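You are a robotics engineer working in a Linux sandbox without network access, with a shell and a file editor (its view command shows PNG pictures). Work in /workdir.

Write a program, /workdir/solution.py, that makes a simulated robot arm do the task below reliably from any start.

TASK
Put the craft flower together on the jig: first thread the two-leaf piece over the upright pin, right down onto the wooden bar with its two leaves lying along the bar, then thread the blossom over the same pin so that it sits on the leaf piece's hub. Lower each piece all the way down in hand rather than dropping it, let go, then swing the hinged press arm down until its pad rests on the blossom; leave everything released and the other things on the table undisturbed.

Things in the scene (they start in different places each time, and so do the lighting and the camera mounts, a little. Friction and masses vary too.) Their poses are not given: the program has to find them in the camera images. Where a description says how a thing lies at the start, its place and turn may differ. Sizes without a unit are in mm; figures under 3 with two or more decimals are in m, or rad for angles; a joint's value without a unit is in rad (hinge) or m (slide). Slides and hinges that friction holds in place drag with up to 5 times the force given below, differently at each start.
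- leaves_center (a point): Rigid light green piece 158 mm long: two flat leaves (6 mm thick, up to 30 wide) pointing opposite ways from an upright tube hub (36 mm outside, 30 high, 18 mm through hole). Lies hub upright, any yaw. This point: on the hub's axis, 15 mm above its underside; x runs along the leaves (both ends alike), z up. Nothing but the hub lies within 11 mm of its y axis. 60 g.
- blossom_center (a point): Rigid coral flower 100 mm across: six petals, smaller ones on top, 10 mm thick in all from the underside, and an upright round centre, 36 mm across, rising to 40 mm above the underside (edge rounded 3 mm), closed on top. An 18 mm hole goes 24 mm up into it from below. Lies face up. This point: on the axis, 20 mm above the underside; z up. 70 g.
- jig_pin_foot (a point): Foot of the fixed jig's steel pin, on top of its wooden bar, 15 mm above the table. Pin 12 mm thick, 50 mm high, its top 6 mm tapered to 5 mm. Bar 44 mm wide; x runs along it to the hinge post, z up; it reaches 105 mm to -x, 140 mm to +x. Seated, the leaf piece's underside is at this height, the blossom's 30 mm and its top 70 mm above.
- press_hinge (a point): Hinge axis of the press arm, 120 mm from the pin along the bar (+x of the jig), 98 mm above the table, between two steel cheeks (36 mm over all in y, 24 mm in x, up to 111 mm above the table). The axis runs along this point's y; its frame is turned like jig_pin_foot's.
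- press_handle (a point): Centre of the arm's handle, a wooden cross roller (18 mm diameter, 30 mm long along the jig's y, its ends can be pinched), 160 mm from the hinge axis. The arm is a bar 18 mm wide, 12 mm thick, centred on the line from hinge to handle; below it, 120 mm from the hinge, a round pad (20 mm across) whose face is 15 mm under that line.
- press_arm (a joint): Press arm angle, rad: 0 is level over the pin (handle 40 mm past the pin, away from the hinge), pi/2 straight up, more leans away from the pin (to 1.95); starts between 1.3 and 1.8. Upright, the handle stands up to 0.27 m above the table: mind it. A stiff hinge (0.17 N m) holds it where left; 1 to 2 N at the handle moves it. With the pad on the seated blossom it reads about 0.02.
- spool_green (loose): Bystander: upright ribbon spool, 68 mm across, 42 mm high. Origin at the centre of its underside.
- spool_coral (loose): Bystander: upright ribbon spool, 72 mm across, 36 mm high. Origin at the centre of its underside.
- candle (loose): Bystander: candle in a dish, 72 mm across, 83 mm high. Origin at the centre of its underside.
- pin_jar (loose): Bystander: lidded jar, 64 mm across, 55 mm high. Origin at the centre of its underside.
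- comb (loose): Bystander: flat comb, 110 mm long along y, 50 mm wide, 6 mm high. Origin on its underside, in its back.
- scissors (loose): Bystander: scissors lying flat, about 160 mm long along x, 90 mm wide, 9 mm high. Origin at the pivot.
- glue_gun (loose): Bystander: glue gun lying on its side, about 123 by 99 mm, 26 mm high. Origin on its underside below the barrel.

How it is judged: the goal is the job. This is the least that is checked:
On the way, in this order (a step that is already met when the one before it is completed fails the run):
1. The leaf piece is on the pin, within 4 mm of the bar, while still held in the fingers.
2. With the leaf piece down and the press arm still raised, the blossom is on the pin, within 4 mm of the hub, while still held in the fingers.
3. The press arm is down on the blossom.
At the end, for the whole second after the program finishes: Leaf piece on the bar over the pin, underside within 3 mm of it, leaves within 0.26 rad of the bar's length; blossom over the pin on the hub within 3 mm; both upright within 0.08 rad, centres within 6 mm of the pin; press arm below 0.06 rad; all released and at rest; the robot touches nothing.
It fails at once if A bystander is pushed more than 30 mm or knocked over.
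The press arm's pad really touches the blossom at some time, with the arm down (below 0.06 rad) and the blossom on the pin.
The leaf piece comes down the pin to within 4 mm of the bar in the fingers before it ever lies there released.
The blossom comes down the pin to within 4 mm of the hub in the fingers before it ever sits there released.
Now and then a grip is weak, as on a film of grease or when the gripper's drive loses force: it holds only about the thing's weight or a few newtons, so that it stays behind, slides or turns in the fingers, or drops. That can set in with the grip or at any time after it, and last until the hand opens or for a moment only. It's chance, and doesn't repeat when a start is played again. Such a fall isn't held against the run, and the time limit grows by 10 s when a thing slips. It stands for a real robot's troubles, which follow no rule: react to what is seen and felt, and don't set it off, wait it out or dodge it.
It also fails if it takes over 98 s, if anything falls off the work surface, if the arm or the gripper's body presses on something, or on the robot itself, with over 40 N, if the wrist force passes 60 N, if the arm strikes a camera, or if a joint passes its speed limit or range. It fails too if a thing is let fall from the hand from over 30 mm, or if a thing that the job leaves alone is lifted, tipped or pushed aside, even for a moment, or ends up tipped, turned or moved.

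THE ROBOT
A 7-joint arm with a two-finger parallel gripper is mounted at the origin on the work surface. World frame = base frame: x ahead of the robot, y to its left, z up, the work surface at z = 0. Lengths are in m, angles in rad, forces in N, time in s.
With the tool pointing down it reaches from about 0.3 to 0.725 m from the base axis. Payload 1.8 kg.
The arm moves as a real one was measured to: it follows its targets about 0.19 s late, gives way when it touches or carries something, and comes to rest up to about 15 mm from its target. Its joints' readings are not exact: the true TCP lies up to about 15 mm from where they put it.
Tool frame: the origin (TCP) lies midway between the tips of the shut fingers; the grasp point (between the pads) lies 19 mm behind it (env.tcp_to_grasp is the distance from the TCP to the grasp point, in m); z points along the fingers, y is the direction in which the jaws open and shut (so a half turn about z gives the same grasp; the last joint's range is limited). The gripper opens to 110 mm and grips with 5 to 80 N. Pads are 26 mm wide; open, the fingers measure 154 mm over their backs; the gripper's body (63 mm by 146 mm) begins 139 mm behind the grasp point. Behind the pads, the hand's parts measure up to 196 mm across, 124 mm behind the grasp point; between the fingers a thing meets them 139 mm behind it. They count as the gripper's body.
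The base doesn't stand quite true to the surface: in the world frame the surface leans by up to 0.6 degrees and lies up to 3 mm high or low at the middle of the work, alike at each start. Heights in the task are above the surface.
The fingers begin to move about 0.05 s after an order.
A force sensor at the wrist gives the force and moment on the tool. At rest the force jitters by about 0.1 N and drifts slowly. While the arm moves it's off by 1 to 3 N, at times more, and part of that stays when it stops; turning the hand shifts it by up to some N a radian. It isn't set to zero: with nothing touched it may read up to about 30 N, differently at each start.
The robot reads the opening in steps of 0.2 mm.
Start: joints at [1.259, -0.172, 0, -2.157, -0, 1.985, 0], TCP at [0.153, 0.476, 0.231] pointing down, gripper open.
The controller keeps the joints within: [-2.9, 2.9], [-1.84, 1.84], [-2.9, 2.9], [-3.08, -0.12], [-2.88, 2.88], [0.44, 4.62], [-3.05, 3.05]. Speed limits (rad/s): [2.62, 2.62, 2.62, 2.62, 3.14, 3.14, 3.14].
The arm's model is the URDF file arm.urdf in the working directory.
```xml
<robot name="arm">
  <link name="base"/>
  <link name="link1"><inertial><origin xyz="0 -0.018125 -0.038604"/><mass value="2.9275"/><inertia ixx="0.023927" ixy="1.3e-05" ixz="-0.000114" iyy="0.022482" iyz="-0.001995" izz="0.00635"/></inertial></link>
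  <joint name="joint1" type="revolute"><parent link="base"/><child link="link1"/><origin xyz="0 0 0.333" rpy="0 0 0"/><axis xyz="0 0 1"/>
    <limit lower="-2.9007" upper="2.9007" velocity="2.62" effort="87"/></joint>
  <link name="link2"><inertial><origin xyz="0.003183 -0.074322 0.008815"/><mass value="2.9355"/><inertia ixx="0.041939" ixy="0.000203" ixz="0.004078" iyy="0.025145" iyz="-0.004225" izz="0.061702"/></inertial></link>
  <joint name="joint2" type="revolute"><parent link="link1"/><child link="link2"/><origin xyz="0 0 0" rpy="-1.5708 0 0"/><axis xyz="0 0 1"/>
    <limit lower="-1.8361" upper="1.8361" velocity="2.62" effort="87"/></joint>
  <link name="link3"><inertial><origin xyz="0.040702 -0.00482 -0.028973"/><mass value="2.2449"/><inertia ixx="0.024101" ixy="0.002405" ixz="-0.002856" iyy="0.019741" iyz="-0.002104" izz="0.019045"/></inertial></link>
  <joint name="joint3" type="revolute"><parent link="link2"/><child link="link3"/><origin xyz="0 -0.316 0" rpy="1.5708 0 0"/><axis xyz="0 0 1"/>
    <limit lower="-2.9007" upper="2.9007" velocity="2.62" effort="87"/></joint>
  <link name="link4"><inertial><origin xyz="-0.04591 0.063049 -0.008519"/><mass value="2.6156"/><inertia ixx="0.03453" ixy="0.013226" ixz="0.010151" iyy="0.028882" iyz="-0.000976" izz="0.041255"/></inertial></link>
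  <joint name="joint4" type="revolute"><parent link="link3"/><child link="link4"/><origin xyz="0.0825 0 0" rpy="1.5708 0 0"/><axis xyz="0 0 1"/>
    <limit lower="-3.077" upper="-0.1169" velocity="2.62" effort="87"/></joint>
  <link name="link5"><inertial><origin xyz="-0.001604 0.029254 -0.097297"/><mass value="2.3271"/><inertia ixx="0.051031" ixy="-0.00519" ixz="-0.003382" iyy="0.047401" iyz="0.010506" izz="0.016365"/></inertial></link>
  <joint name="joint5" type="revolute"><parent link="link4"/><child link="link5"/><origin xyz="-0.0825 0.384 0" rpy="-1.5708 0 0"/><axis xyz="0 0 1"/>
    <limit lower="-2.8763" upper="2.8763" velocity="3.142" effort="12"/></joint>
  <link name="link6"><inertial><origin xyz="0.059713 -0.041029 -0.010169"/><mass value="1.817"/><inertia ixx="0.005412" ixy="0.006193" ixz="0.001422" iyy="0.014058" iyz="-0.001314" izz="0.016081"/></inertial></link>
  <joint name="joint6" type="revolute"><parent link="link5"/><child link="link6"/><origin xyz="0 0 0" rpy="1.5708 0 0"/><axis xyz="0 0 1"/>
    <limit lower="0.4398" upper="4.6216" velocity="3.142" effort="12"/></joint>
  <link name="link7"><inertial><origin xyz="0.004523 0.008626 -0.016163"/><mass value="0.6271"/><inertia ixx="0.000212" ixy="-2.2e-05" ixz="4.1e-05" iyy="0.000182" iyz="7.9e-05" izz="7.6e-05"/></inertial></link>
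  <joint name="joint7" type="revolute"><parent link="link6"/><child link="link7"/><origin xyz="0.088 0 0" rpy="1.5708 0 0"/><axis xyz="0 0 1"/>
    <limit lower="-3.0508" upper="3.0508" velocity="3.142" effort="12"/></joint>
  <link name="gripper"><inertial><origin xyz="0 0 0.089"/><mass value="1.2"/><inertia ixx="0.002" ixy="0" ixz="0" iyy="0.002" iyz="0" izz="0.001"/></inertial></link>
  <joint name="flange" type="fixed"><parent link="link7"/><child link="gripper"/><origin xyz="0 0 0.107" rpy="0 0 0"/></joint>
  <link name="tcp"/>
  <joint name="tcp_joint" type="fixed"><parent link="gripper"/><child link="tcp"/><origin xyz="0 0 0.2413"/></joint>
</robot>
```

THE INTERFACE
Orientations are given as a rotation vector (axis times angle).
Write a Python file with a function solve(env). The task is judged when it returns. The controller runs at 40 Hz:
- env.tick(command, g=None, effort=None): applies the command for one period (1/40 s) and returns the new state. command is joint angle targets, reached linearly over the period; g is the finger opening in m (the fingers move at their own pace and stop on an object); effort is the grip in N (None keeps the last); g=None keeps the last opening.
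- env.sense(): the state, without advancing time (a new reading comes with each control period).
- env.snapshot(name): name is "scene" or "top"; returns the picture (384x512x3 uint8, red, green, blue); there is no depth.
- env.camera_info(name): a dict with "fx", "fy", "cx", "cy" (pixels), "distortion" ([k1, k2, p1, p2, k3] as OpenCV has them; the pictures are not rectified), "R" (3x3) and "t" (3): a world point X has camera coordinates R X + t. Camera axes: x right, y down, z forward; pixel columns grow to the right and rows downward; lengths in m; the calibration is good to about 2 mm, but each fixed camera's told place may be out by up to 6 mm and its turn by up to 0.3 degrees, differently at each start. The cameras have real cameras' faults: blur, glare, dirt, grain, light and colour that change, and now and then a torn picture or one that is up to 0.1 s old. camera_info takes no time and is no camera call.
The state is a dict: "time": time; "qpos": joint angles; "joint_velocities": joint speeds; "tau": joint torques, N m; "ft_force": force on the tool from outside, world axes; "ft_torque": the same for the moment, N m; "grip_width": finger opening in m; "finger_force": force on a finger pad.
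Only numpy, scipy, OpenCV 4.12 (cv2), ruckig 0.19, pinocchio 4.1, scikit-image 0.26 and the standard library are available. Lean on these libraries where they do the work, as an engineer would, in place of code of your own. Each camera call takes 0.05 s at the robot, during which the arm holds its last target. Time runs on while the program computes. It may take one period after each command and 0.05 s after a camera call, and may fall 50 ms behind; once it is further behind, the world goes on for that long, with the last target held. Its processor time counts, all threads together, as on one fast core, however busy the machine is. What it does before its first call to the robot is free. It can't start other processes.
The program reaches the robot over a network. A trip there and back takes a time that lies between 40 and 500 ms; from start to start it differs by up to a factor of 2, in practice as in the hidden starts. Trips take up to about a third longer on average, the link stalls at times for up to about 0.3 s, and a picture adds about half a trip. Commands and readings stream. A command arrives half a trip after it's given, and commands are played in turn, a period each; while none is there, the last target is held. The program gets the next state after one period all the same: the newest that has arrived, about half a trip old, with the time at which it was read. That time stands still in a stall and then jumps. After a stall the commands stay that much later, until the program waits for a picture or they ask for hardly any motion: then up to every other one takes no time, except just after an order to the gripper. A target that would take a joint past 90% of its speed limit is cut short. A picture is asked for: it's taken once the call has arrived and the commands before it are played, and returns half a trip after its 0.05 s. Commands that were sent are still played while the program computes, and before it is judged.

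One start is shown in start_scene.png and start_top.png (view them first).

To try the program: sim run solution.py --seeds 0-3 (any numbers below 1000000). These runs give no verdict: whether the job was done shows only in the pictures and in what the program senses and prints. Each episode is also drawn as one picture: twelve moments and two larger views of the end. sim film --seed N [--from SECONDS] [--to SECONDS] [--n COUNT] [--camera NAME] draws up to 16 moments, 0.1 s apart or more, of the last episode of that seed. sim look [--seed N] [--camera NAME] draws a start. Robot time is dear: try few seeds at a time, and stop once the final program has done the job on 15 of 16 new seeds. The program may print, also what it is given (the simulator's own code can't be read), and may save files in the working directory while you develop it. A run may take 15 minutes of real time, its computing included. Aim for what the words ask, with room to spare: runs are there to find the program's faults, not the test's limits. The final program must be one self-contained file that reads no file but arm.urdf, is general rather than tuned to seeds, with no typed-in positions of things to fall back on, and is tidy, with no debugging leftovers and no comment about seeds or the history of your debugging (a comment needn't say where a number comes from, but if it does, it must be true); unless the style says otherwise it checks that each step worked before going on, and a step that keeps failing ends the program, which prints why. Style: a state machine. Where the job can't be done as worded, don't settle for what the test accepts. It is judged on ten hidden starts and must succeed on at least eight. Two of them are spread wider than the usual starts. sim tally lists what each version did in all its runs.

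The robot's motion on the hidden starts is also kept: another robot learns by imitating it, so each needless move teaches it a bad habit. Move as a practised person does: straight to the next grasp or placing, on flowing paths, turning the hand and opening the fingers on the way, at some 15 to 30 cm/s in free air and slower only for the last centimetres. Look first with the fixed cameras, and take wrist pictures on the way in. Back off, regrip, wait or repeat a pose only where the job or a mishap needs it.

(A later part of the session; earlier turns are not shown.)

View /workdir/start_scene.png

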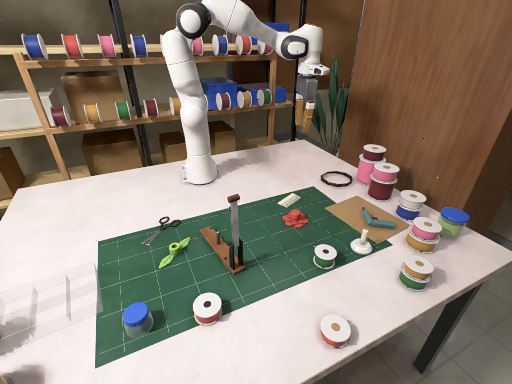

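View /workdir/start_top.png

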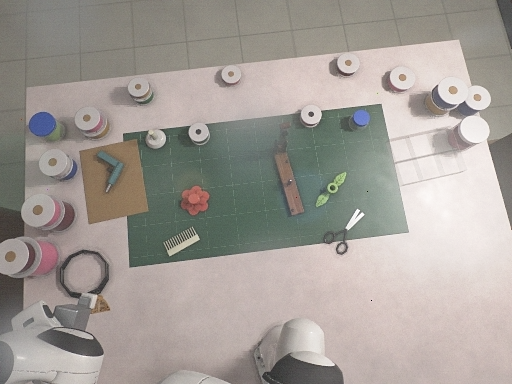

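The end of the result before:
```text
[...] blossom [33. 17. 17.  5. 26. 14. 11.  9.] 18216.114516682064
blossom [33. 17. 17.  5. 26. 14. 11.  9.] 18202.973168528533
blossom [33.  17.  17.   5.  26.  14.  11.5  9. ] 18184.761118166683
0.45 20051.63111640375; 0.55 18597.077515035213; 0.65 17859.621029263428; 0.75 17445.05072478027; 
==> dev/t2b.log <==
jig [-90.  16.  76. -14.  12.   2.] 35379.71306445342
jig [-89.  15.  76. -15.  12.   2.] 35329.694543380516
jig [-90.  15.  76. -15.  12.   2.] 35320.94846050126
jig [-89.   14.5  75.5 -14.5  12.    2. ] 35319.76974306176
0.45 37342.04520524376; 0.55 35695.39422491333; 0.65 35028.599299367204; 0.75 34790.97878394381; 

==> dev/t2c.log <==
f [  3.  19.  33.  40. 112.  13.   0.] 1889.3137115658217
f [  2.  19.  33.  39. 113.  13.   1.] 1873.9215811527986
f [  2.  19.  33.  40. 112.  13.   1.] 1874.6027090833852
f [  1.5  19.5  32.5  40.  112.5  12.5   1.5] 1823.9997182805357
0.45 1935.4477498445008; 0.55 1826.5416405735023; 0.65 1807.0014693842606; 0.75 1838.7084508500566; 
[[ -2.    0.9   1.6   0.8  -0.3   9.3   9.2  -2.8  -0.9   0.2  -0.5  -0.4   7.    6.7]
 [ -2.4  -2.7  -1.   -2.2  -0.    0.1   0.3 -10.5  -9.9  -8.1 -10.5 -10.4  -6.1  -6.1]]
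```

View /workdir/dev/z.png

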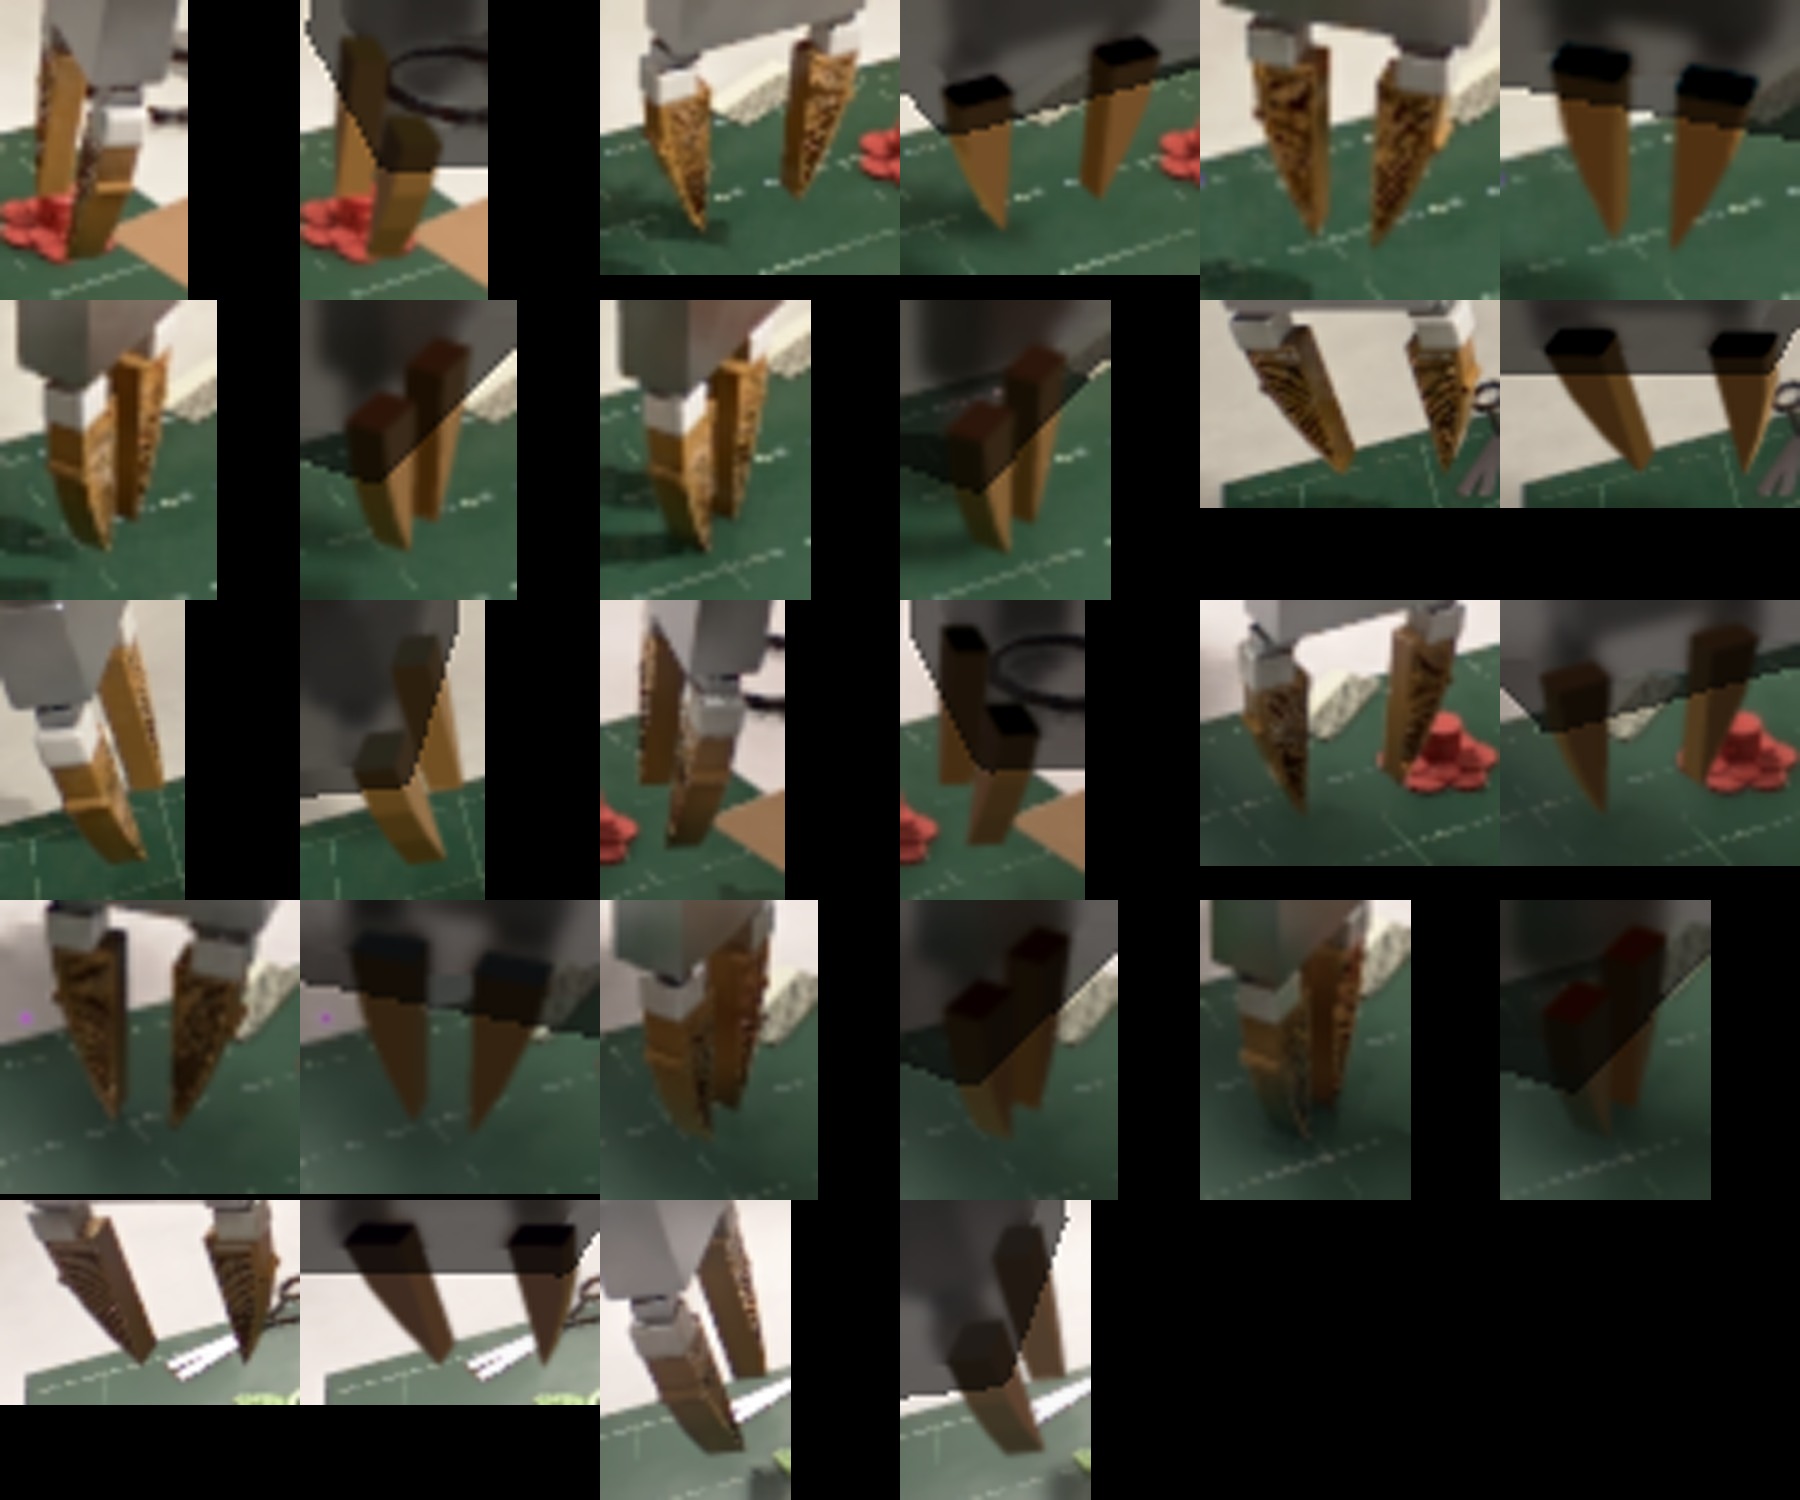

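```bash
cd /workdir; python3 - <<'E'
a=open('dev/a_head.py').read(); b=open('dev/b_models.py').read(); c=open('dev/c_cam.py').read()
a=a.replace('''from scipy import sparse
from scipy.interpolate import BSpline, CubicSpline
from scipy.ndimage import gaussian_filter1d
from scipy.optimize import least_squares
''','''import ruckig
from scipy import sparse
from scipy.interpolate import BSpline
from scipy.optimize import approx_fprime
''').replace('one least-squares estimate joins','one Kalman filter joins')
a=a.replace('''def yaw_of(''','''def frame_from(values):
    """The frame for x, y, z, roll, pitch, yaw."""
    return pin.SE3(pin.rpy.rpyToMatrix(*values[3:]), np.array(values[:3], float))


def values_of(frame):
    return np.r_[frame.translation, pin.rpy.matrixToRpy(frame.rotation)]


def raised(frame, height):
    return pose(UP * height) * frame


def tilt_of(frame):
    return np.arccos(min(frame.rotation[2, 2], 1.0))


def yaw_of(''')
a=a[:a.index('def press_frame')]+'''def press_frame(angle):
    """The press arm in the jig's frame: origin in the handle, x towards the hinge."""
    return frame_from([*HINGE, 0, angle, 0]) * pose([-HANDLE_RADIUS, 0, 0])


'''
b=b[:b.index('def leaves_model')]+'''def leaves_model(layer):
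    edge = np.array([(20, 8), (32, 13), (44, 15), (56, 13), (68, 8.5), (79, 1)])
    leaf = np.vstack([edge, edge[::-1] * (1, -1)])
    return Model([prism(leaf, 0, 6, "leaves", layer), prism(-leaf, 0, 6, "leaves", layer),
                  prism(oval(0, 0, 18), 0, 30, "leaves", layer + 1),
                  prism(oval(0, 0, 9), 29.9, 30, "hole", layer + 1)])


def blossom_model():
    turns = np.arange(6) * np.pi / 3
    return Model([prism(oval(33, 0, 17, 17, t, 10), 0, 5, "blossom", 4) for t in turns]
                 + [prism(oval(26, 0, 14, 11.5, t + np.pi / 6, 8), 5, 9, "blossom", 5) for t in turns]
                 + [prism(oval(0, 0, 18), 10, 39, "blossom", 6)])


def finger_model(side):
    outline = np.array([(0, -1), (2, -1), (19.5, 35), (32.5, 70), (40, 112), (0, 112)]) * (side, 1)
    return Model([prism(outline, -12.7, 12.7, "finger", 6, "yzx")])


PIECES = {"leaves": leaves_model(5), "blossom": blossom_model()}
SEATED = {"leaves": leaves_model(2), "blossom": PIECES["blossom"]}
FINGERS = {side: finger_model(side) for side in (-1, 1)}
PALM = Model([prism(oblong(-32, 32, -90, 90), 112, 300, "palm", 8)])
BAR = Model([prism(oblong(-105, 140, -22, 22), 0, 15, "wood", 0),
             prism(oval(-89, 14.5, 4, corners=6), 15, 16, "screw", 1),
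             prism(oval(75.5, -14.5, 4, corners=6), 15, 16, "screw", 1),
             prism(oval(0, 0, 6, corners=8), 15, 62, "pin", 1)])
POST = Model([prism(oblong(108, 132, 12 * side, 18 * side), 15, 111, "cheek", 6) for side in (-1, 1)])
PRESS = Model([prism(oval(40, 0, 10, corners=8), -15, -6, "pad", 5),
               prism(oblong(5, 162, -9, 9), -6, 6, "arm", 6),
               prism(oval(0, 0, 9, corners=8), -15, 15, "handle", 7, "xzy")])


def finger_scene(hand, opening):
    return [(model, hand * pose([0, side * opening / 2, 0])) for side, model in FINGERS.items()]


'''
c=c.replace('BLUR = 0.55','BLUR = 0.62').replace('def best_shift(self, scene, material, name, reach)','def best_shift(self, scene, material, reach)').replace('colour_key(self.picture, name)','colour_key(self.picture, material)')
c=c.replace("axis=1)\n            for i in np.flat","axis=1).round(3)\n            for i in np.flat")
d='''# ---------------------------------------------------------------- knowing

class Kinematics:
    """The arm's model. The hand frame is the tool frame turned over, so that its z points up."""

    def __init__(self):
        self.model = pin.buildModelFromUrdf("arm.urdf")
        self.data = self.model.createData()
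        self.over = frame_from([0, 0, 0, np.pi, 0, 0])

    def hand(self, q):
        pin.forwardKinematics(self.model, self.data, q)
        return pin.updateFramePlacement(self.model, self.data, self.model.getFrameId("tcp")) * self.over

    def jacobian(self, q, link):
        link = self.model.getFrameId(link)
        return pin.computeFrameJacobian(self.model, self.data, q, link, pin.LOCAL_WORLD_ALIGNED)

    def joints(self, hand, q):
        """Joint angles near q for a hand frame; the third joint stays as it is."""
        for _ in range(3):
            now = self.hand(q)
            error = np.r_[hand.translation - now.translation, pin.log3(hand.rotation @ now.rotation.T)]
            jacobian = self.jacobian(q, "tcp") * [1, 1, 0, 1, 1, 1, 1]
            q = q + jacobian.T @ np.linalg.solve(jacobian @ jacobian.T + 1e-4 * np.eye(6), error)
        return np.clip(q, self.model.lowerPositionLimit + 0.08, self.model.upperPositionLimit - 0.08)


class Belief:
    """Extended Kalman filter over the things' poses and the errors of cameras, joints and table.

    The methods that give frames take a state vector, by default the present estimate.
    """
    JOINT_ERRORS = np.array([0, 0, 0, 0, 0, 0, 0]) * 1e-3
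    TABLE = np.array([0, 0, 0]) * 1e-3
    PIVOT = 15 * MM * UP

    def __init__(self, kinematics):
        self.kinematics = kinematics
        sizes = dict(scene=6, top=6, joints=7, table=3, jig=3, press=1, leaves=6, blossom=6, held=6)
        ends = np.cumsum(list(sizes.values()))
        self.slot = {name: slice(end - size, end) for (name, size), end in zip(sizes.items(), ends)}
        self.x, self.P = np.zeros(ends[-1]), np.zeros((ends[-1], ends[-1]))
        for camera in ("scene", "top"):
            self.reset(camera, 0, [3.5 * MM] * 3 + [0.003] * 3)
        self.reset("joints", self.JOINT_ERRORS, [0.009] * 7)
        self.reset("table", self.TABLE, [2 * MM, 0.005, 0.005])

    def get(self, name, x=None):
        return (self.x if x is None else x)[self.slot[name]]

    def reset(self, name, values, spread):
        slot = self.slot[name]
        self.x[slot] = values
        self.P[slot, :] = self.P[:, slot] = 0
        self.loosen(name, spread)

    def loosen(self, name, spread):
        self.P[self.slot[name], self.slot[name]] += np.diag(np.square(spread))

    def update(self, predict, measured, covariance, gate=4.5):
        """Take in a measurement, unless it is more than `gate` deviations from the prediction."""
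        slope = np.atleast_2d(approx_fprime(self.x, predict, 1e-6))
        surprise = np.atleast_1d(measured - predict(self.x))
        weight = np.linalg.inv(slope @ self.P @ slope.T + covariance)
        if surprise @ weight @ surprise > gate ** 2:
            return False
        gain = self.P @ slope.T @ weight
        self.x = self.x + gain @ surprise
        self.P = self.P - gain @ slope @ self.P
        self.P = (self.P + self.P.T) / 2
        return True

    def as_seen(self, camera, x=None):
        """The small motion that takes true places to where the camera's told calibration has them."""
        return pose(camera.place) * frame_from(self.get(camera.name, x)) * pose(-camera.place)

    def hand(self, q, x=None):
        return self.kinematics.hand(q + self.get("joints", x))

    def table(self, x=None):
        return frame_from([0.5, 0, *self.get("table", x), 0]) * pose([-0.5, 0, 0])

    def jig(self, x=None):
        east, north, yaw = self.get("jig", x)
        return self.table(x) * pose([east, north, 0], yaw)

    def press(self, x=None):
        return self.jig(x) * press_frame(self.get("press", x)[0])

    def lying(self, name, x=None):
        """A piece that is not in the hand; a piece's frame is on its axis, at its underside."""
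        return self.table(x) * frame_from(self.get(name, x)) * pose(-self.PIVOT)

    def in_hand(self, x=None):
        return frame_from(self.get("held", x)) * pose(-self.PIVOT)

    def carried(self, q, x=None):
        return self.hand(q, x) * self.in_hand(x)

    def lay(self, name, frame, spread):
        self.reset(name, values_of(self.table().actInv(frame * pose(self.PIVOT))), spread)

    def take(self, name, q):
        """The jaws have shut: they centre the piece between them and leave it as it was otherwise."""
        def moved(x):
            return self.carried(q, x).actInv(self.lying(name, x)).translation[[0, 2]]

        turn = yaw_of(self.hand(q).actInv(self.lying(name)))
        self.reset("held", [0, 0, 0, 0, 0, turn], [0.03, 0.4 * MM, 0.03, 0.005, 0.015, 0.06])
        self.update(moved, 0, np.diag([1.0 * MM, 0.4 * MM]) ** 2, np.inf)


# Something to be sighted: frame(x) is where a state puts it, draw(frame) gives its scene, and it is
# fitted by shifts across the line of sight and by turns around its own `axes` through `pivot`.
Target = namedtuple("Target", "material frame draw pivot axes")
Sighting = namedtuple("Sighting", "predict measured covariance")


def sight(belief, camera, picture, targets, others=(), hiding=(), backdrop=None, reach=5):
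    """Fit the targets to a picture; gives a Sighting for each, or None for one that is not there."""
    def seen(target, x=None):
        return belief.as_seen(camera, x) * target.frame(x) * pose(target.pivot)

    expected = [seen(target) for target in targets]
    ends = np.cumsum([2 + len(target.axes) for target in targets])
    slots = [slice(end - 2 - len(target.axes), end) for target, end in zip(targets, ends)]
    per_pixel = [camera.R[:2].T * (camera.R @ e.translation + camera.t)[2] / camera.focal for e in expected]

    def scene_of(values):
        scene = list(others)
        for target, frame, slot, scale in zip(targets, expected, slots, per_pixel):
            turn = pin.exp3(values[slot][2:] @ np.eye(3)[target.axes])
            moved = pin.SE3(frame.rotation @ turn, frame.translation + scale @ values[slot][:2])
            scene += target.draw(moved * pose(-target.pivot))
        return scene

    def predictor(target, frame):
        pixel = camera.project(frame.translation)

        def predict(x):
            now = seen(target, x)
            turn = pin.log3(frame.rotation.T @ now.rotation)
            return np.concatenate([camera.project(now.translation) - pixel, turn[target.axes]])
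        return predict

    start = np.zeros(ends[-1])
    scene = scene_of(start)
    patch = Patch(camera, picture, scene[len(others):], reach + 3, backdrop, hiding)
    steps = np.full(ends[-1], 0.03)
    for target, slot in zip(targets, slots):
        steps[slot][:2] = 0.5
        shifted = start.copy()
        shifted[slot][:2] = patch.best_shift(scene, target.material, reach)[0]
        start = min(start, shifted, key=lambda values: patch.misfit(scene_of(values)))
    values, covariance = patch.fit(scene_of, start, steps)
    sightings = []
    for target, frame, slot in zip(targets, expected, slots):
        floor = np.diag([0.17, 0.17] + [0.015] * len(target.axes)) ** 2
        sighting = Sighting(predictor(target, frame), values[slot], 4 * covariance[slot, slot] + floor)
        there = patch.best_shift(scene_of(values), target.material, 0)[1] > 0.03
        sightings.append(sighting if there else None)
    return sightings


# ---------------------------------------------------------------- moving

def spline(frames):
    """Rows of x, y, z, roll, pitch, yaw from the first frame to the last, rounding off those between."""
    points = np.array([values_of(frame) for frame in frames])
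    points[:, 5] = np.unwrap(points[:, 5])
    degree = min(len(points) - 1, 2)
    knots = np.pad(np.linspace(0, 1, len(points) - degree + 1), degree, "edge")
    return BSpline(knots, points, degree)(np.linspace(0, 1, 300))


def timed(path, speed, last, last_speed):
    """The path's rows period by period, jerk-limited, its `last` metres at `last_speed`."""
    steps = np.linalg.norm(np.diff(path, axis=0) * [1, 1, 1, 0.25, 0.25, 0.18], axis=1)
    along = np.r_[0, np.cumsum(steps + 1e-9)]
    legs = [(along[-1], 0.0, last_speed if last else speed)]
    if 0 < last < along[-1] - 5 * MM:
        legs.insert(0, (along[-1] - last, last_speed, speed))
    generator, given, result = ruckig.Ruckig(1, DT), ruckig.InputParameter(1), ruckig.OutputParameter(1)
    given.max_acceleration, given.max_jerk = [0.7], [4.0]
    progress = []
    for end, end_speed, limit in legs:
        given.target_position, given.target_velocity, given.max_velocity = [end], [end_speed], [limit]
        working = True
        while working:
            working = generator.update(given, result) == ruckig.Result.Working
            result.pass_to_input(given)
            progress.append(result.new_position[0])
    return np.column_stack([np.interp(progress, along, column) for column in path.T])


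class Arm:
    """Streams joint targets that lead the wanted path by what the servo needs to follow it."""
    # The servo as identified: springs and dampers at the joints and at the flange, and joint friction.
    JOINT_SPRING = np.diag([40.0, 30, 50, 25, 35, 25, 10])
    JOINT_DAMPER = np.diag([5.0, 7, 5.5, 5.8, 3, 2.5, 1.2])
    FLANGE_SPRING = np.diag([400.0] * 3 + [15.0] * 3)
    FLANGE_DAMPER = np.diag([36.0] * 3 + [2.0] * 3)
    FRICTION = np.array([0.68, 1.03, 0.85, 0.9, 0.7, 0.6, 0.39])
    TORQUE_BIAS = np.array([0.25, -0.73, 0.25, 0.67, 0.0, 0.08, -0.04])
    FINGER_SPEED = 0.12

    def __init__(self, env, kinematics, belief):
        self.env, self.kinematics, self.belief = env, kinematics, belief
        self.state = env.sense()
        self.wanted = np.array(self.state["qpos"])
        self.velocity, self.acceleration, self.sliding = np.zeros((3, 7))
        self.trim = np.zeros(3)
        self.trail = deque(maxlen=16)
        self.wrenches = deque(maxlen=6)
        self.opening = self.jaws = self.state["grip_width"]
        self.effort = None

    @property
    def q(self):
        return np.array(self.state["qpos"])

    @property
    def width(self):
        return self.state["grip_width"]

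    def hand(self):
        return self.belief.hand(self.q)

    def aim(self):
        """Where the hand is meant to be just now."""
        return pose(-self.trim) * self.belief.hand(self.wanted)

    def wrench(self, periods=6):
        return np.mean(list(self.wrenches)[-periods:], axis=0)

    def _step(self, frame, free):
        """One period towards a hand frame; in `free` air the leftover position error is trimmed away."""
        kinematics, errors = self.kinematics, self.belief.get("joints")
        wanted = kinematics.joints(pose(self.trim) * frame, self.wanted + errors) - errors
        change = np.clip(wanted - self.wanted, -1.9 * DT, 1.9 * DT)
        self.acceleration += 0.6 * (np.clip((change / DT - self.velocity) / DT, -5, 5) - self.acceleration)
        self.wanted, self.velocity = self.wanted + change, change / DT
        self.sliding = np.clip(self.sliding + np.clip(change / 4e-4, -0.5, 0.5), -1, 1)
        flange = kinematics.jacobian(self.wanted, "gripper")
        torque = (pin.crba(kinematics.model, kinematics.data, self.wanted) @ self.acceleration
                  + (self.JOINT_DAMPER + flange.T @ self.FLANGE_DAMPER @ flange) @ self.velocity
                  + 0.9 * self.FRICTION * self.sliding + self.TORQUE_BIAS)
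        lead = np.linalg.solve(self.JOINT_SPRING + flange.T @ self.FLANGE_SPRING @ flange, torque)
        self.jaws += np.clip(self.opening - self.jaws, -self.FINGER_SPEED * DT, self.FINGER_SPEED * DT)
        self.state = self.env.tick(self.wanted + lead, self.jaws, self.effort)
        self.wrenches.append(np.r_[self.state["ft_force"], self.state["ft_torque"]])

        # Readings come late by an unknown time, so compare with the nearest recent aim.
        self.trail.append(kinematics.hand(self.wanted).translation - self.trim)
        misses = np.array(self.trail) - kinematics.hand(self.q).translation
        if free and np.linalg.norm(misses[-1] - misses[-8:][0]) < 20 * MM:
            miss = min(misses, key=np.linalg.norm)
            miss -= np.clip(miss, -0.3 * MM, 0.3 * MM)
            self.trim = np.clip(self.trim + 2.5 * DT * miss, -6 * MM, 6 * MM)

    def move(self, frames, speed=0.3, last=0.0, last_speed=0.06, until=None, free=True):
        """Flow past the frames to the last one; returns True if `until` cut the move short."""
        rows = timed(spline([self.aim(), *frames]), speed, last, last_speed)
        for i, row in enumerate(rows):
            self._step(frame_from(row), free)
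            if until and until():
                pace = row - rows[max(i - 1, 0)]
                for share in np.linspace(1, 0, int(np.linalg.norm(pace[:3]) / (0.8 * MM)) + 1)[1:]:
                    row = row + share * pace
                    self._step(frame_from(row), free)
                return True
        return False

    def hold(self, seconds, until=None, free=False):
        """Stay for at most so long; returns True as soon as `until` is met."""
        frame = self.aim()
        for _ in range(round(seconds / DT)):
            self._step(frame, free)
            if until and until():
                return True
        return False

    def settle(self):
        self.hold(0.8, lambda: abs(np.array(self.state["joint_velocities"])).max() < 0.025, free=True)


# ---------------------------------------------------------------- deciding

class GiveUp(Exception):
    """A step keeps failing."""


class Job:
    """The state machine. Each state is a method that returns the next one, or None at the end."""
    OPEN = 70 * MM
    SHUT = 20 * MM
    TIP_HEIGHT = {"leaves": 9 * MM, "blossom": 17 * MM}
    SEAT = {"leaves": BAR_TOP, "blossom": BAR_TOP + HUB_HEIGHT}
    SYMMETRY = {"leaves": np.pi, "blossom": np.pi / 3}

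    def __init__(self, env):
        kinematics = Kinematics()
        self.env = env
        self.belief = Belief(kinematics)
        self.arm = Arm(env, kinematics, self.belief)
        self.top, self.scene = (Camera(name, env.camera_info(name)) for name in ("top", "scene"))
        self.backdrop = None
        self.piece = "leaves"
        self.seated = []
        self.hand_sighted = False
        self.setbacks = Counter()

    def run(self):
        state = self.survey
        while state:
            state = state()

    def setback(self, what, allowed=3):
        self.setbacks[what] += 1
        if self.setbacks[what] > allowed:
            raise GiveUp(f"{what}, {self.setbacks[what]} times")
        print(f"{self.arm.state['time']:.1f} s: {what}; trying again")

    # ---- looking

    def picture(self, camera):
        picture = cv2.GaussianBlur(np.float32(self.env.snapshot(camera.name)), (3, 3), 0.5)
        self.arm.state = self.env.sense()
        return picture

    def as_seen(self, camera, scene):
        return [(model, self.belief.as_seen(camera) * frame) for model, frame in scene]

    def press_scene(self):
        return [(POST, self.belief.jig()), (PRESS, self.belief.press())]

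    def seated_scene(self):
        return [(SEATED[name], self.belief.lying(name)) for name in self.seated]

    def piece_target(self, name, axes, frame=None):
        frame = frame or (lambda x: self.belief.lying(name, x))
        return Target(name, frame, lambda at: [(PIECES[name], at)], Belief.PIVOT, axes)

    def accept(self, sighting):
        return sighting is not None and self.belief.update(*sighting)

    def scan_press(self, pictures, angles, hiding=()):
        """The press angle that explains the pictures best."""
        jig, misfits = self.belief.jig(), np.zeros(len(angles))
        fixed = [(BAR, jig), (POST, jig)] + self.seated_scene()
        arms = [(PRESS, jig * press_frame(angle)) for angle in angles]
        for camera, picture in pictures.items():
            patch = Patch(camera, picture, self.as_seen(camera, arms), hiding=self.as_seen(camera, hiding))
            misfits += [patch.misfit(self.as_seen(camera, fixed + [arm])) for arm in arms]
        return angles[misfits.argmin()]

    def find_jig(self, pictures):
        belief = self.belief
        rough, _ = search_table(self.top, pictures[self.top], "wood", BAR, np.arange(-1.5, 1.5, 0.08))
        belief.reset("jig", rough, [0.02, 0.02, 0.1])
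        bar = Target("wood", belief.jig, lambda at: [(BAR, at), (POST, at)], BAR_TOP * UP, [2])
        press = Target("handle", belief.press, lambda at: [(PRESS, at)], np.zeros(3), [])
        if not self.accept(*sight(belief, self.top, pictures[self.top], [bar], reach=8)):
            return False
        belief.reset("press", self.scan_press(pictures, np.arange(1.25, 1.86, 0.05)), [0.08])
        belief.loosen("jig", [0.01, 0.01, 0.05])
        found = np.array([[self.accept(s) for s in sight(belief, camera, picture, [bar, press])]
                          for camera, picture in pictures.items()])
        return found[:, 0].all() and found[:, 1].any()

    def find_piece(self, name, pictures, fallen=False):
        """Search the whole table for a piece. One that has fallen may lean on something."""
        turns = np.arange(0, self.SYMMETRY[name], 0.15)
        (x, y, yaw), contrast = search_table(self.top, pictures[self.top], name, PIECES[name], turns)
        height, lean = (0.02, 0.2) if fallen else (0.3 * MM, 0.002)
        self.belief.lay(name, self.belief.table() * pose([x, y, 0], yaw), [0.02, 0.02, height, lean, lean, 0.2])
        target = self.piece_target(name, [0, 1, 2] if fallen else [2])
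        found = [self.accept(*sight(self.belief, camera, picture, [target],
                                    self.as_seen(camera, [(BAR, self.belief.jig())] + self.seated_scene()),
                                    self.as_seen(camera, self.press_scene()), reach=14 if fallen else 5))
                 for camera, picture in pictures.items()]
        return contrast > 0.04 and found[0] and (found[1] or not fallen)

    def sight_hand(self, carrying):
        """Sightings of the fingers and of the piece in or under them, from one scene picture."""
        self.arm.settle()
        picture = self.picture(self.scene)
        belief, q, width = self.belief, self.arm.q, self.arm.width
        fingers = Target("finger", lambda x: belief.hand(q, x), lambda at: finger_scene(at, width), 0.03 * UP, [])
        piece = self.piece_target(self.piece, [2])
        if carrying:
            piece = self.piece_target(self.piece, [0, 1, 2], lambda x: belief.carried(q, x))
        return sight(belief, self.scene, picture, [fingers, piece], self.as_seen(self.scene, self.seated_scene()),
                     self.as_seen(self.scene, self.press_scene() + [(PALM, self.arm.hand())]), self.backdrop)

    def check_carried(self):
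        """Look at the piece in the hand, and follow it if it has slid or turned there."""
        fingers, piece = self.sight_hand(carrying=True)
        self.accept(fingers)
        if piece is not None and not self.accept(piece):
            print(f"{self.arm.state['time']:.1f} s: the {self.piece} moved in the fingers")
            self.belief.loosen("held", [2 * MM, 0, 8 * MM, 0, 0.15, 0.15])
            self.accept(piece)

    # ---- planning

    def clearance(self, hands):
        """Least distance from the open fingers and the gripper's body to the press arm and its post."""
        jig = self.belief.jig()
        line = np.vstack([np.linspace(jig.act(HINGE), end, 9)
                          for end in (self.belief.press().translation, jig.act(HINGE * (1, 1, 0)))])
        points = np.vstack([(line - hand.translation) @ hand.rotation for hand in hands])[:, None]
        centres = np.array([[0, 0, 25], [0, 0, 105], [0, 0, 230]]) * MM
        halves = np.array([[13, 60, 25], [18, 80, 55], [32, 73, 72]]) * MM
        return np.linalg.norm(np.maximum(abs(points - centres) - halves, 0), axis=2).min() - 18 * MM

    def route(self, goal, rise):
        """Frames for the empty hand: up by `rise`, past the jig on the robot's side, down onto the goal."""
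        start = self.arm.aim()
        first, last = raised(start, rise), goal * pose(0.07 * UP)
        middle = (values_of(first) + values_of(last)) / 2
        jig = self.belief.jig()
        sides = [jig.actInv(frame.translation)[1] for frame in (first, last)]
        if sides[0] * sides[1] < 0 and min(np.abs(sides)) > 0.05:
            middle[2] = max(middle[2], 0.16)
        outward = np.r_[middle[:2], np.zeros(4)] / np.linalg.norm(middle[:2])
        options = []
        for inward, higher in [(0, 0), (0.04, 0), (0.08, 0), (0.12, 0), (0.17, 0), (0.17, 0.1), (0.1, 0.25)]:
            via = middle + outward * max(-inward, 0.38 - np.linalg.norm(middle[:2]))
            frames = [first] * (rise > 0) + [raised(frame_from(via), higher), last, goal]
            options.append((min(self.clearance(map(frame_from, spline([start, *frames])[::8])), 0.035), frames))
            if options[-1][0] >= min(0.035, self.clearance([start, goal]) - 3 * MM):
                break
        return max(options, key=lambda option: option[0])[1]

    def grasp_turn(self):
        """The hand's turn on the piece that needs least wrist motion and keeps clear of the press."""
        piece, jig, now = self.belief.lying(self.piece), self.belief.jig(), yaw_of(self.arm.aim())

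        def cost(turn):
            grasp = self.grasp_frame(turn)
            yaw = yaw_of(grasp)
            askew = wrap(turn, np.pi) if self.piece == "leaves" else 0.0
            place = jig * pose((self.SEAT[self.piece] + self.TIP_HEIGHT[self.piece]) * UP, askew)
            wrist = np.arctan2(piece.translation[1], piece.translation[0]) - yaw
            return (abs(yaw - now) + 1.2 * abs(yaw - yaw_of(place)) + 5 * abs(askew) + 100 * (abs(wrist) > 2.6)
                    + 400 * max(0.018 - self.clearance([grasp, raised(grasp, 0.08), place]), 0))
        return min(np.arange(-12, 12) * np.pi / 12, key=cost)

    def grasp_frame(self, turn):
        return self.belief.lying(self.piece) * pose(self.TIP_HEIGHT[self.piece] * UP, turn)

    def over_pin(self, height):
        """The hand frame that has the held piece upright on the pin's axis, its underside at a height."""
        in_hand = self.belief.in_hand()
        turn = yaw_of(in_hand)
        if self.piece == "leaves":
            turn -= wrap(turn, np.pi)
        return self.belief.jig() * pose(height * UP, turn) * in_hand.inverse()

    def on_handle(self, angle):
        """The hand frame that pinches the handle; far from the base the fingers slant outwards."""
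        handle = (self.belief.jig() * press_frame(angle)).translation
        slant = np.clip(3 * (np.linalg.norm(handle[:2]) - 0.6), 0, 0.6)
        return frame_from([*handle, 0, -slant, yaw_of(self.belief.jig())]) * pose(-14 * MM * UP)

    def from_pin(self, frame):
        return self.belief.jig().actInv(frame.translation)

    # ---- feeling

    def holding(self, size=HUB_WIDTH):
        return abs(self.arm.width - size) < 5 * MM

    def close(self, size, effort):
        """Shut the jaws; returns whether they stopped on something of this size."""
        arm = self.arm
        arm.opening, arm.effort = self.SHUT, effort
        widths = deque(maxlen=4)

        def stopped():
            widths.append(arm.width)
            return arm.jaws < self.SHUT + MM and arm.width < size + 5 * MM and np.ptp(widths) < 0.5 * MM
        arm.hold(1.5, stopped)
        return self.holding(size)

    def let_go(self):
        """Take the load off and open the jaws."""
        arm = self.arm
        arm.opening = self.OPEN
        arm.move([arm.hand()], free=False)
        while not arm.hold(1.5, lambda: arm.width > HUB_WIDTH + 8 * MM):
            self.setback("the fingers did not open")

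    def lower(self, frames, force, size=HUB_WIDTH, **pace):
        """Go down until pushed back with this force or the grip is lost; returns whether that happened."""
        arm = self.arm
        rest = arm.wrench()[2]
        return arm.move(frames, until=lambda: arm.wrench(3)[2] - rest > force or not self.holding(size),
                        free=False, **pace)

    # ---- states

    def survey(self):
        """Find the jig and both pieces."""
        pictures = {camera: self.picture(camera) for camera in (self.top, self.scene)}
        if not (self.find_jig(pictures) and all(self.find_piece(name, pictures) for name in PIECES)):
            self.setback("the jig and the two pieces were not all found")
            self.belief.forget()
            return self.survey
        self.backdrop = pictures[self.scene]
        for name, model in PIECES.items():
            piece = self.as_seen(self.scene, [(model, self.belief.lying(name))])
            Patch(self.scene, self.backdrop, piece).erase(piece)
        return self.reach

    def reach(self):
        """Bring the open fingers around the piece. The first time, sight them on the way down."""
        arm, turn = self.arm, self.grasp_turn()
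        arm.opening = self.OPEN
        grasp, here = self.grasp_frame(turn), arm.aim().translation
        rise = max(0.135 - here[2], 0)
        if not self.hand_sighted:
            arm.move(self.route(raised(grasp, 40 * MM), rise))
            while not self.accept(self.sight_hand(carrying=False)[0]):
                self.setback("the fingers were not seen")
            self.hand_sighted = True
            grasp = self.grasp_frame(turn)
        if np.linalg.norm((arm.aim().translation - grasp.translation)[:2]) < 30 * MM:
            arm.move([grasp * pose(28 * MM * UP), grasp], speed=0.15)
        else:
            arm.move(self.route(grasp, rise), last=20 * MM, last_speed=0.08)
        return self.grip

    def grip(self):
        if not self.close(HUB_WIDTH, 40):
            self.setback(f"the fingers missed the {self.piece}")
            self.let_go()
            return self.find_again
        self.belief.take(self.piece, self.arm.q)
        self.check_carried()
        self.belief.lay(self.piece, self.belief.carried(self.arm.q), [3 * MM, 3 * MM, MM, 0.01, 0.01, 0.1])
        return self.carry

    def carry(self):
        """Take the piece in one low arc to just above the pin."""
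        arm, start = self.arm, self.arm.aim()
        if np.linalg.norm(self.from_pin(self.belief.carried(arm.q))[:2]) < 7 * MM:
            frames, then = [self.over_pin(self.SEAT[self.piece] + 10 * MM)], self.thread
        else:
            goal = self.over_pin(PIN_TOP + 12 * MM)
            rise = goal.translation[2] - start.translation[2] + 12 * MM
            frames, then = [raised(start, rise), raised(goal, 15 * MM), goal], self.line_up
        if arm.move(frames, speed=0.27, until=lambda: not self.holding()):
            return self.recover
        return then

    def line_up(self):
        """See where the piece hangs over the pin."""
        self.check_carried()
        if not self.holding():
            return self.recover
        if tilt_of(self.belief.in_hand()) > 0.12:
            self.setback(f"the {self.piece} hung askew")
            return self.put_back
        return self.thread

    def thread(self):
        """Lower the piece over the pin until it is felt to sit."""
        arm, belief, seat = self.arm, self.belief, self.SEAT[self.piece]
        height = self.from_pin(belief.carried(arm.q))[2]
        frames = [self.over_pin(h) for h in (height - 2 * MM, height - 10 * MM, seat - 14 * MM)]
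        touched = self.lower(frames, 8, speed=0.05, last=22 * MM, last_speed=0.025)
        if not self.holding():
            return self.recover
        q = arm.q

        def place(x):
            return belief.jig(x).actInv(belief.carried(q, x).translation)

        if abs(place(belief.x)[2] - seat) > 4 * MM:
            self.check_carried()
        if touched and abs(place(belief.x)[2] - seat) < 7 * MM:
            belief.update(place, seat * UP, np.diag([2 * MM, 2 * MM, 0.5 * MM]) ** 2)
            return self.release
        self.setback(f"the {self.piece} caught on the pin", allowed=5)
        belief.update(lambda x: place(x)[2], PIN_TOP, (0.7 * MM) ** 2)
        arm.move([raised(arm.hand(), PIN_TOP + 8 * MM - place(belief.x)[2])], speed=0.1, free=False)
        return self.line_up

    def release(self):
        turn = yaw_of(self.belief.jig().actInv(self.belief.carried(self.arm.q)))
        self.belief.lay(self.piece, self.belief.jig() * pose(self.SEAT[self.piece] * UP, turn),
                        [2 * MM, 2 * MM, MM, 0.01, 0.01, 0.1])
        self.let_go()
        self.seated.append(self.piece)
        if self.piece == "blossom":
            return self.take_handle
        self.piece = "blossom"
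        return self.reach

    def put_back(self):
        """Set the piece down where it was taken, to grip it afresh."""
        arm = self.arm
        spot = pose(self.belief.lying(self.piece).translation, yaw_of(arm.aim()))
        arm.move([raised(arm.aim(), 0.03), raised(spot, 0.12), raised(spot, 0.06)])
        arm.settle()
        self.lower([raised(spot, 5 * MM)], 5, speed=0.05)
        self.let_go()
        return self.find_again

    def recover(self):
        """The piece has left the fingers: see whether it simply stayed where it was."""
        self.setback(f"the {self.piece} slipped from the fingers", allowed=4)
        self.let_go()
        if self.accept(self.sight_hand(carrying=False)[1]):
            return self.reach
        return self.find_again

    def find_again(self):
        """Swing the arm out of the top camera's way and search for the piece."""
        arm = self.arm
        here = arm.aim().translation
        bearing = np.copysign(1.2, here[1])
        aside = pose([0.42 * np.cos(bearing), 0.42 * np.sin(bearing), 0.18], bearing / 2)
        arm.move(self.route(aside, max(0.15 - here[2], 0)))
        while not self.find_piece(self.piece, {c: self.picture(c) for c in (self.top, self.scene)}, fallen=True):
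            self.setback(f"the {self.piece} could not be found")
        if tilt_of(self.belief.lying(self.piece)) > 0.7:
            raise GiveUp(f"the {self.piece} fell over and cannot be gripped from above")
        return self.reach

    def take_handle(self):
        """Rise with the open fingers on either side of the press arm and pinch the handle's ends."""
        arm = self.arm
        goal, start = self.on_handle(self.belief.get("press")[0]), arm.aim()
        rise = max(0.85 * (goal.translation[2] - start.translation[2]), 0)
        arm.move([raised(start, rise), goal])
        if self.close(HANDLE_LENGTH, 25):
            return self.swing
        self.setback("the fingers missed the handle")
        return self.find_handle

    def swing(self):
        """Lead the handle along its arc, then on until the pad is felt to bear on the blossom."""
        arm = self.arm
        angles = np.linspace(self.belief.get("press")[0], -0.13, 16)[1:]
        rest, drag = arm.wrench()[2], deque([0.0], maxlen=12)

        def angle():
            x, _, z = self.from_pin(arm.hand() * pose(14 * MM * UP)) - HINGE
            return np.arctan2(z, -x)

        def bearing():
            force = arm.wrench(3)[2] - rest
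            if angle() > 0.07:
                drag.append(force)
            return angle() < 0.07 and force > np.median(drag) + 6

        arm.move([self.on_handle(a) for a in angles], speed=0.2, last=36 * MM, last_speed=0.03, free=False,
                 until=lambda: bearing() or angle() < -0.03 or not self.holding(HANDLE_LENGTH))
        if self.holding(HANDLE_LENGTH) and arm.hold(0.4, bearing):
            return self.withdraw
        self.setback("the press arm did not come down on the blossom")
        return self.find_handle

    def press_angle(self):
        self.arm.settle()
        picture, hand = self.picture(self.scene), self.arm.hand()
        return self.scan_press({self.scene: picture}, np.arange(0.02, 1.96, 0.04),
                               finger_scene(hand, self.arm.width) + [(PALM, hand)])

    def find_handle(self):
        self.let_go()
        self.belief.reset("press", self.press_angle(), [0.03])
        return self.take_handle

    def withdraw(self):
        """Let go, lift the hand clear and see that the press arm has stayed down."""
        self.let_go()
        self.arm.move([raised(self.arm.aim(), 0.07)])
        if self.press_angle() < 0.15:
            return None
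        self.setback("the press arm did not stay down", allowed=1)
        return self.find_handle


def solve(env):
    try:
        Job(env).run()
        print("The flower is assembled and the press arm is down.")
    except GiveUp as reason:
        print(f"Giving up: {reason}.")
'''
d=d.replace('''        self.x, self.P = np.zeros(ends[-1]), np.zeros((ends[-1], ends[-1]))
''','''        self.x, self.P = np.zeros(ends[-1]), np.zeros((ends[-1], ends[-1]))
        self.forget()

    def forget(self):
''')
c=c.replace('''    def _explain(''','''    def erase(self, scene):
        """Paint the scene out of the picture, in place."""
        mask = cv2.dilate(np.uint8(self.cover(scene) > 0.05), np.ones((3, 3)))
        self.picture[:] = cv2.inpaint(np.uint8(self.picture + 0.5), mask, 3, cv2.INPAINT_NS)

    def _explain(''')
open('solution.py','w').write(a+b+c+d)
E
cat > dev/tail.py <<'E'

# ---- development logging
import pickle as _pk, time as _tm
np.set_printoptions(precision=2,suppress=True,linewidth=200)
_L={'log':[],'im':[],'fits':[],'obs':[],'ev':[]}
def _show(P,sc,S=(260,220)):
    pa,bg,r=P._explain(sc); pred=P.picture-(r@np.linalg.inv(P.COLOUR_AXES)).reshape(P.picture.shape)
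    pred=pred*(.4+.6*P.visible[...,None]); z=min(S[0]/P.size[0],S[1]/P.size[1]); o=[]
    for im in (P.picture,pred):
        c=np.zeros((*S,3),np.uint8); a=cv2.resize(np.clip(im,0,255).astype(np.uint8)[...,::-1],None,fx=z,fy=z,interpolation=cv2.INTER_CUBIC)[:S[0],:S[1]]; c[:a.shape[0],:a.shape[1]]=a; o.append(c)
    return np.hstack(o)
_fit=Patch.fit; _F=[]
def fit(self,f,*a,**k):
    r=_fit(self,f,*a,**k); self.picture=self.picture.copy(); _F.append((self,f(r[0]))); return r
Patch.fit=fit
_bs=Patch.best_shift; _C={}
def bs(self,sc,m,r):
    o=_bs(self,sc,m,r); _C[m]=o[1]; return o
Patch.best_shift=bs
_sight=sight
def sight(b,cam,pic,targets,*a,**k):
    t0=_tm.process_time(); r=_sight(b,cam,pic,targets,*a,**k)
    for t,s in zip(targets,r):
        if s is None: print('    see',cam.name,t.material,'NONE c=%.2f'%_C[t.material]); continue
        e=b.as_seen(cam)*t.frame(None)*pose(t.pivot)
        H=approx_fprime(b.x,s.predict,1e-6); u=s.measured; m=np.sqrt(u@np.linalg.solve(H@b.P@H.T+s.covariance,u))
        print('    see',cam.name,t.material,s.measured,'sd',np.sqrt(np.diag(s.covariance)),'c=%.2f m=%.1f'%(_C[t.material],m))
        _L['obs'].append((_L['ev'][-1][0],_J.piece,cam.name,t.material,cam.project(e.translation)+u[:2],s.covariance[:2,:2],_J.arm.q,_J.arm.sliding.copy()))
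    return r
_st=Arm._step
def st(self,frame,free):
    _st(self,frame,free); _L['log'].append((self.wanted.copy(),self.trail[-1],self.state,self.trim.copy()))
Arm._step=st
_pic=Job.picture
def pic(self,c):
    p=_pic(self,c); _L['im'].append((c.name,np.uint8(p+.5),self.arm.state,self.belief.x.copy(),self.belief.P.copy(),_L['ev'][-1][0])); return p
Job.picture=pic
_sp=Job.scan_press
def sp(self,*a,**k):
    r=_sp(self,*a,**k); print('    scan',r); return r
Job.scan_press=sp
def run(self):
    global _J; _J=self; state=self.survey; b=self.belief
    for n in ('top','scene'): _L[n]=self.env.camera_info(n)
    try:
        while state:
            n=state.__name__; _L['ev'].append((n,self.piece,self.arm.state,b.x.copy()))
            print('%.1f %s'%(self.arm.state['time'],n),'w=%.1f ff=%.0f'%(self.arm.width*1e3,self.arm.state['finger_force']),*(('held',b.get('held')*[1e3,1e3,1e3,1,1,1],'frompin',self.from_pin(b.carried(self.arm.q))*1e3) if n in('carry','line_up','thread','release') else ()))
            state=state()
    finally:
        print('end %.1f'%self.arm.state['time'],'joints',b.get('joints')*1e3,'table',b.get('table')*1e3,'jig',b.get('jig'),b.get('press'))
        _L['x']=b.x; tag='%d'%_tm.time_ns(); print('TAG',tag)
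        o=[_show(*f) for f in _F][:24]; o+=[o[0]*0]*(-len(o)%4)
        cv2.imwrite('/workdir/data/f_%s.png'%tag,np.vstack([np.hstack(o[i:i+4]) for i in range(0,len(o),4)]))
        _pk.dump(_L,open('/workdir/data/r_%s.pkl'%tag,'wb'))
Job.run=run
E
cat > dev/go.sh <<'E'
cd /workdir; cat solution.py dev/tail.py $2 > dev/dbg.py; sim run dev/dbg.py --seeds $1 > dev/l.log 2>&1; python3 dev/ren.py dev/l.log; cat dev/l.log >> dev/all.log
E
cat > dev/off.py <<'E'
import os; os.environ['OMP_NUM_THREADS']=os.environ['OPENBLAS_NUM_THREADS']='1'
import sys,pickle,time; sys.path.insert(0,'.')
from solution import *
np.set_printoptions(precision=3,suppress=True,linewidth=190)
ref=pickle.load(open('data/fit1.pkl','rb'))
class Env:
    def __init__(s,d,k): s.d=d; s.k=k
    def sense(s): return s.d['s0']
    def camera_info(s,n): return s.d[n]
    def snapshot(s,n): return [i for m,i,t in s.d['im'] if m==n][s.k]
acc=Job.accept
def a(self,s): r=acc(self,s); self.log+='.' if r else 'N' if s is None else 'G'; return r
Job.accept=a
for s in range(24):
    J=Job(Env(pickle.load(open(f'data/g_s{s}.pkl','rb')),1)); J.log=''; t=time.process_time(); r=J.survey(); b=J.belief; t1=time.process_time()-t
    tu=J.grasp_turn(); g=J.grasp_frame(tu); fr=J.route(g,0); P=spline([J.arm.aim(),*fr])
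    print(s,r.__name__,J.log,'%.2f %.2f'%(t1,time.process_time()-t),b.get('jig'),b.get('press'),'%.3f'%(b.get('press')[0]-ref[s,'jig','top'][3]),'turn %.2f clr %.3f rmin %.2f'%(tu,J.clearance(map(frame_from,P)),np.hypot(P[:,0],P[:,1]).min()),b.get('table')*1e3)
E
python3 dev/off.py
```

```text
0 reach ......... 0.50 0.51 [ 0.449  0.061 -0.343] [1.296] -0.065 turn -3.14 clr 0.056 rmin 0.36 [0.457 3.583 0.301]
1 reach ......... 0.86 0.86 [0.582 0.061 0.32 ] [1.658] -0.008 turn 0.00 clr 0.200 rmin 0.37 [ 0.52  -0.906 -4.494]
2 reach ......... 0.66 0.67 [ 0.562 -0.023 -0.281] [1.615] -0.006 turn -3.14 clr 0.141 rmin 0.37 [ 1.033 -0.245 -1.833]
3 reach ......... 0.63 0.64 [ 0.463 -0.117  0.06 ] [1.619] 0.014 turn 0.00 clr 0.023 rmin 0.37 [ 2.698 -4.473 -7.399]
4 reach ..N...... 0.64 0.64 [ 0.453 -0.065 -0.284] [1.636] -0.018 turn 0.00 clr 0.060 rmin 0.36 [0.249 0.318 2.077]
5 reach ......... 0.38 0.39 [ 0.459 -0.08  -0.148] [1.736] -0.005 turn 0.00 clr 0.406 rmin 0.49 [ 0.849 -3.371 -3.029]
6 reach ......... 0.44 0.45 [ 0.44   0.046 -0.083] [1.738] 0.004 turn 0.00 clr 0.202 rmin 0.50 [ 1.22  -3.829  0.484]
7 reach ......... 0.78 0.78 [ 0.51   0.131 -0.184] [1.535] 0.008 turn 0.00 clr 0.208 rmin 0.35 [ 0.9   -4.631 -0.777]
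8 reach ......... 0.85 0.86 [0.489 0.115 0.202] [1.432] 0.002 turn 0.00 clr 0.207 rmin 0.50 [ 0.006 -5.698 -1.319]
9 reach ......... 0.70 0.71 [0.428 0.082 0.195] [1.616] -0.066 turn 0.00 clr 0.165 rmin 0.50 [-2.748 -2.324  6.542]
10 reach ......... 0.48 0.49 [ 0.555 -0.063 -0.247] [1.648] 0.001 turn 0.00 clr 0.053 rmin 0.39 [ 0.964 -0.982 -2.729]
11 reach ......... 0.48 0.49 [ 0.456  0.095 -0.323] [1.459] -0.007 turn 0.00 clr 0.176 rmin 0.44 [-0.109 -4.916 -0.701]
12 reach ......... 0.49 0.50 [ 0.44  -0.023 -0.227] [1.455] 0.007 turn 0.00 clr 0.034 rmin 0.36 [ 0.596 -1.869 -1.382]
13 reach ......... 0.58 0.58 [ 0.589  0.102 -0.161] [1.519] -0.001 turn 0.00 clr 0.203 rmin 0.37 [ 2.037 -3.202 -6.6  ]
14 reach ......... 0.56 0.57 [ 0.446 -0.092  0.255] [1.654] -0.018 turn 0.00 clr 0.354 rmin 0.50 [ 0.291 -3.316 -4.816]
15 reach ......... 0.46 0.46 [ 0.53  -0.    -0.319] [1.724] -0.001 turn -3.14 clr 0.274 rmin 0.49 [ 0.659 -4.057 -1.219]
16 reach ......... 0.58 0.58 [ 0.536  0.028 -0.097] [1.62] -0.002 turn 0.00 clr 0.073 rmin 0.39 [-0.782  0.306 -0.207]
17 reach ......... 0.49 0.49 [ 0.537 -0.129 -0.088] [1.741] -0.008 turn 0.00 clr 0.368 rmin 0.49 [ 0.644 -4.706 -1.576]
18 reach ......... 0.47 0.47 [ 0.542  0.076 -0.297] [1.704] 0.000 turn 0.00 clr 0.275 rmin 0.50 [-0.413 -3.495  0.787]
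19 reach ....G.... 0.39 0.40 [ 0.496 -0.056 -0.306] [1.166] -0.418 turn 0.00 clr 0.292 rmin 0.50 [ 0.703 -6.186 -2.66 ]
20 reach ......... 0.60 0.60 [ 0.529 -0.106  0.017] [1.373] -0.016 turn 0.00 clr 0.221 rmin 0.47 [ 0.573 -6.517 -1.237]
21 reach ....G.... 0.48 0.48 [ 0.543 -0.009 -0.296] [1.236] -0.195 turn 0.00 clr 0.259 rmin 0.50 [ 0.735 -0.288  0.064]
22 reach ......... 0.46 0.47 [0.538 0.018 0.1  ] [1.494] 0.003 turn 0.00 clr 0.124 rmin 0.48 [ 1.233 -3.969 -1.893]
23 reach ......... 0.50 0.51 [ 0.569  0.083 -0.269] [1.537] 0.013 turn 0.00 clr 0.205 rmin 0.37 [ 0.944 -1.658 -3.161]
```

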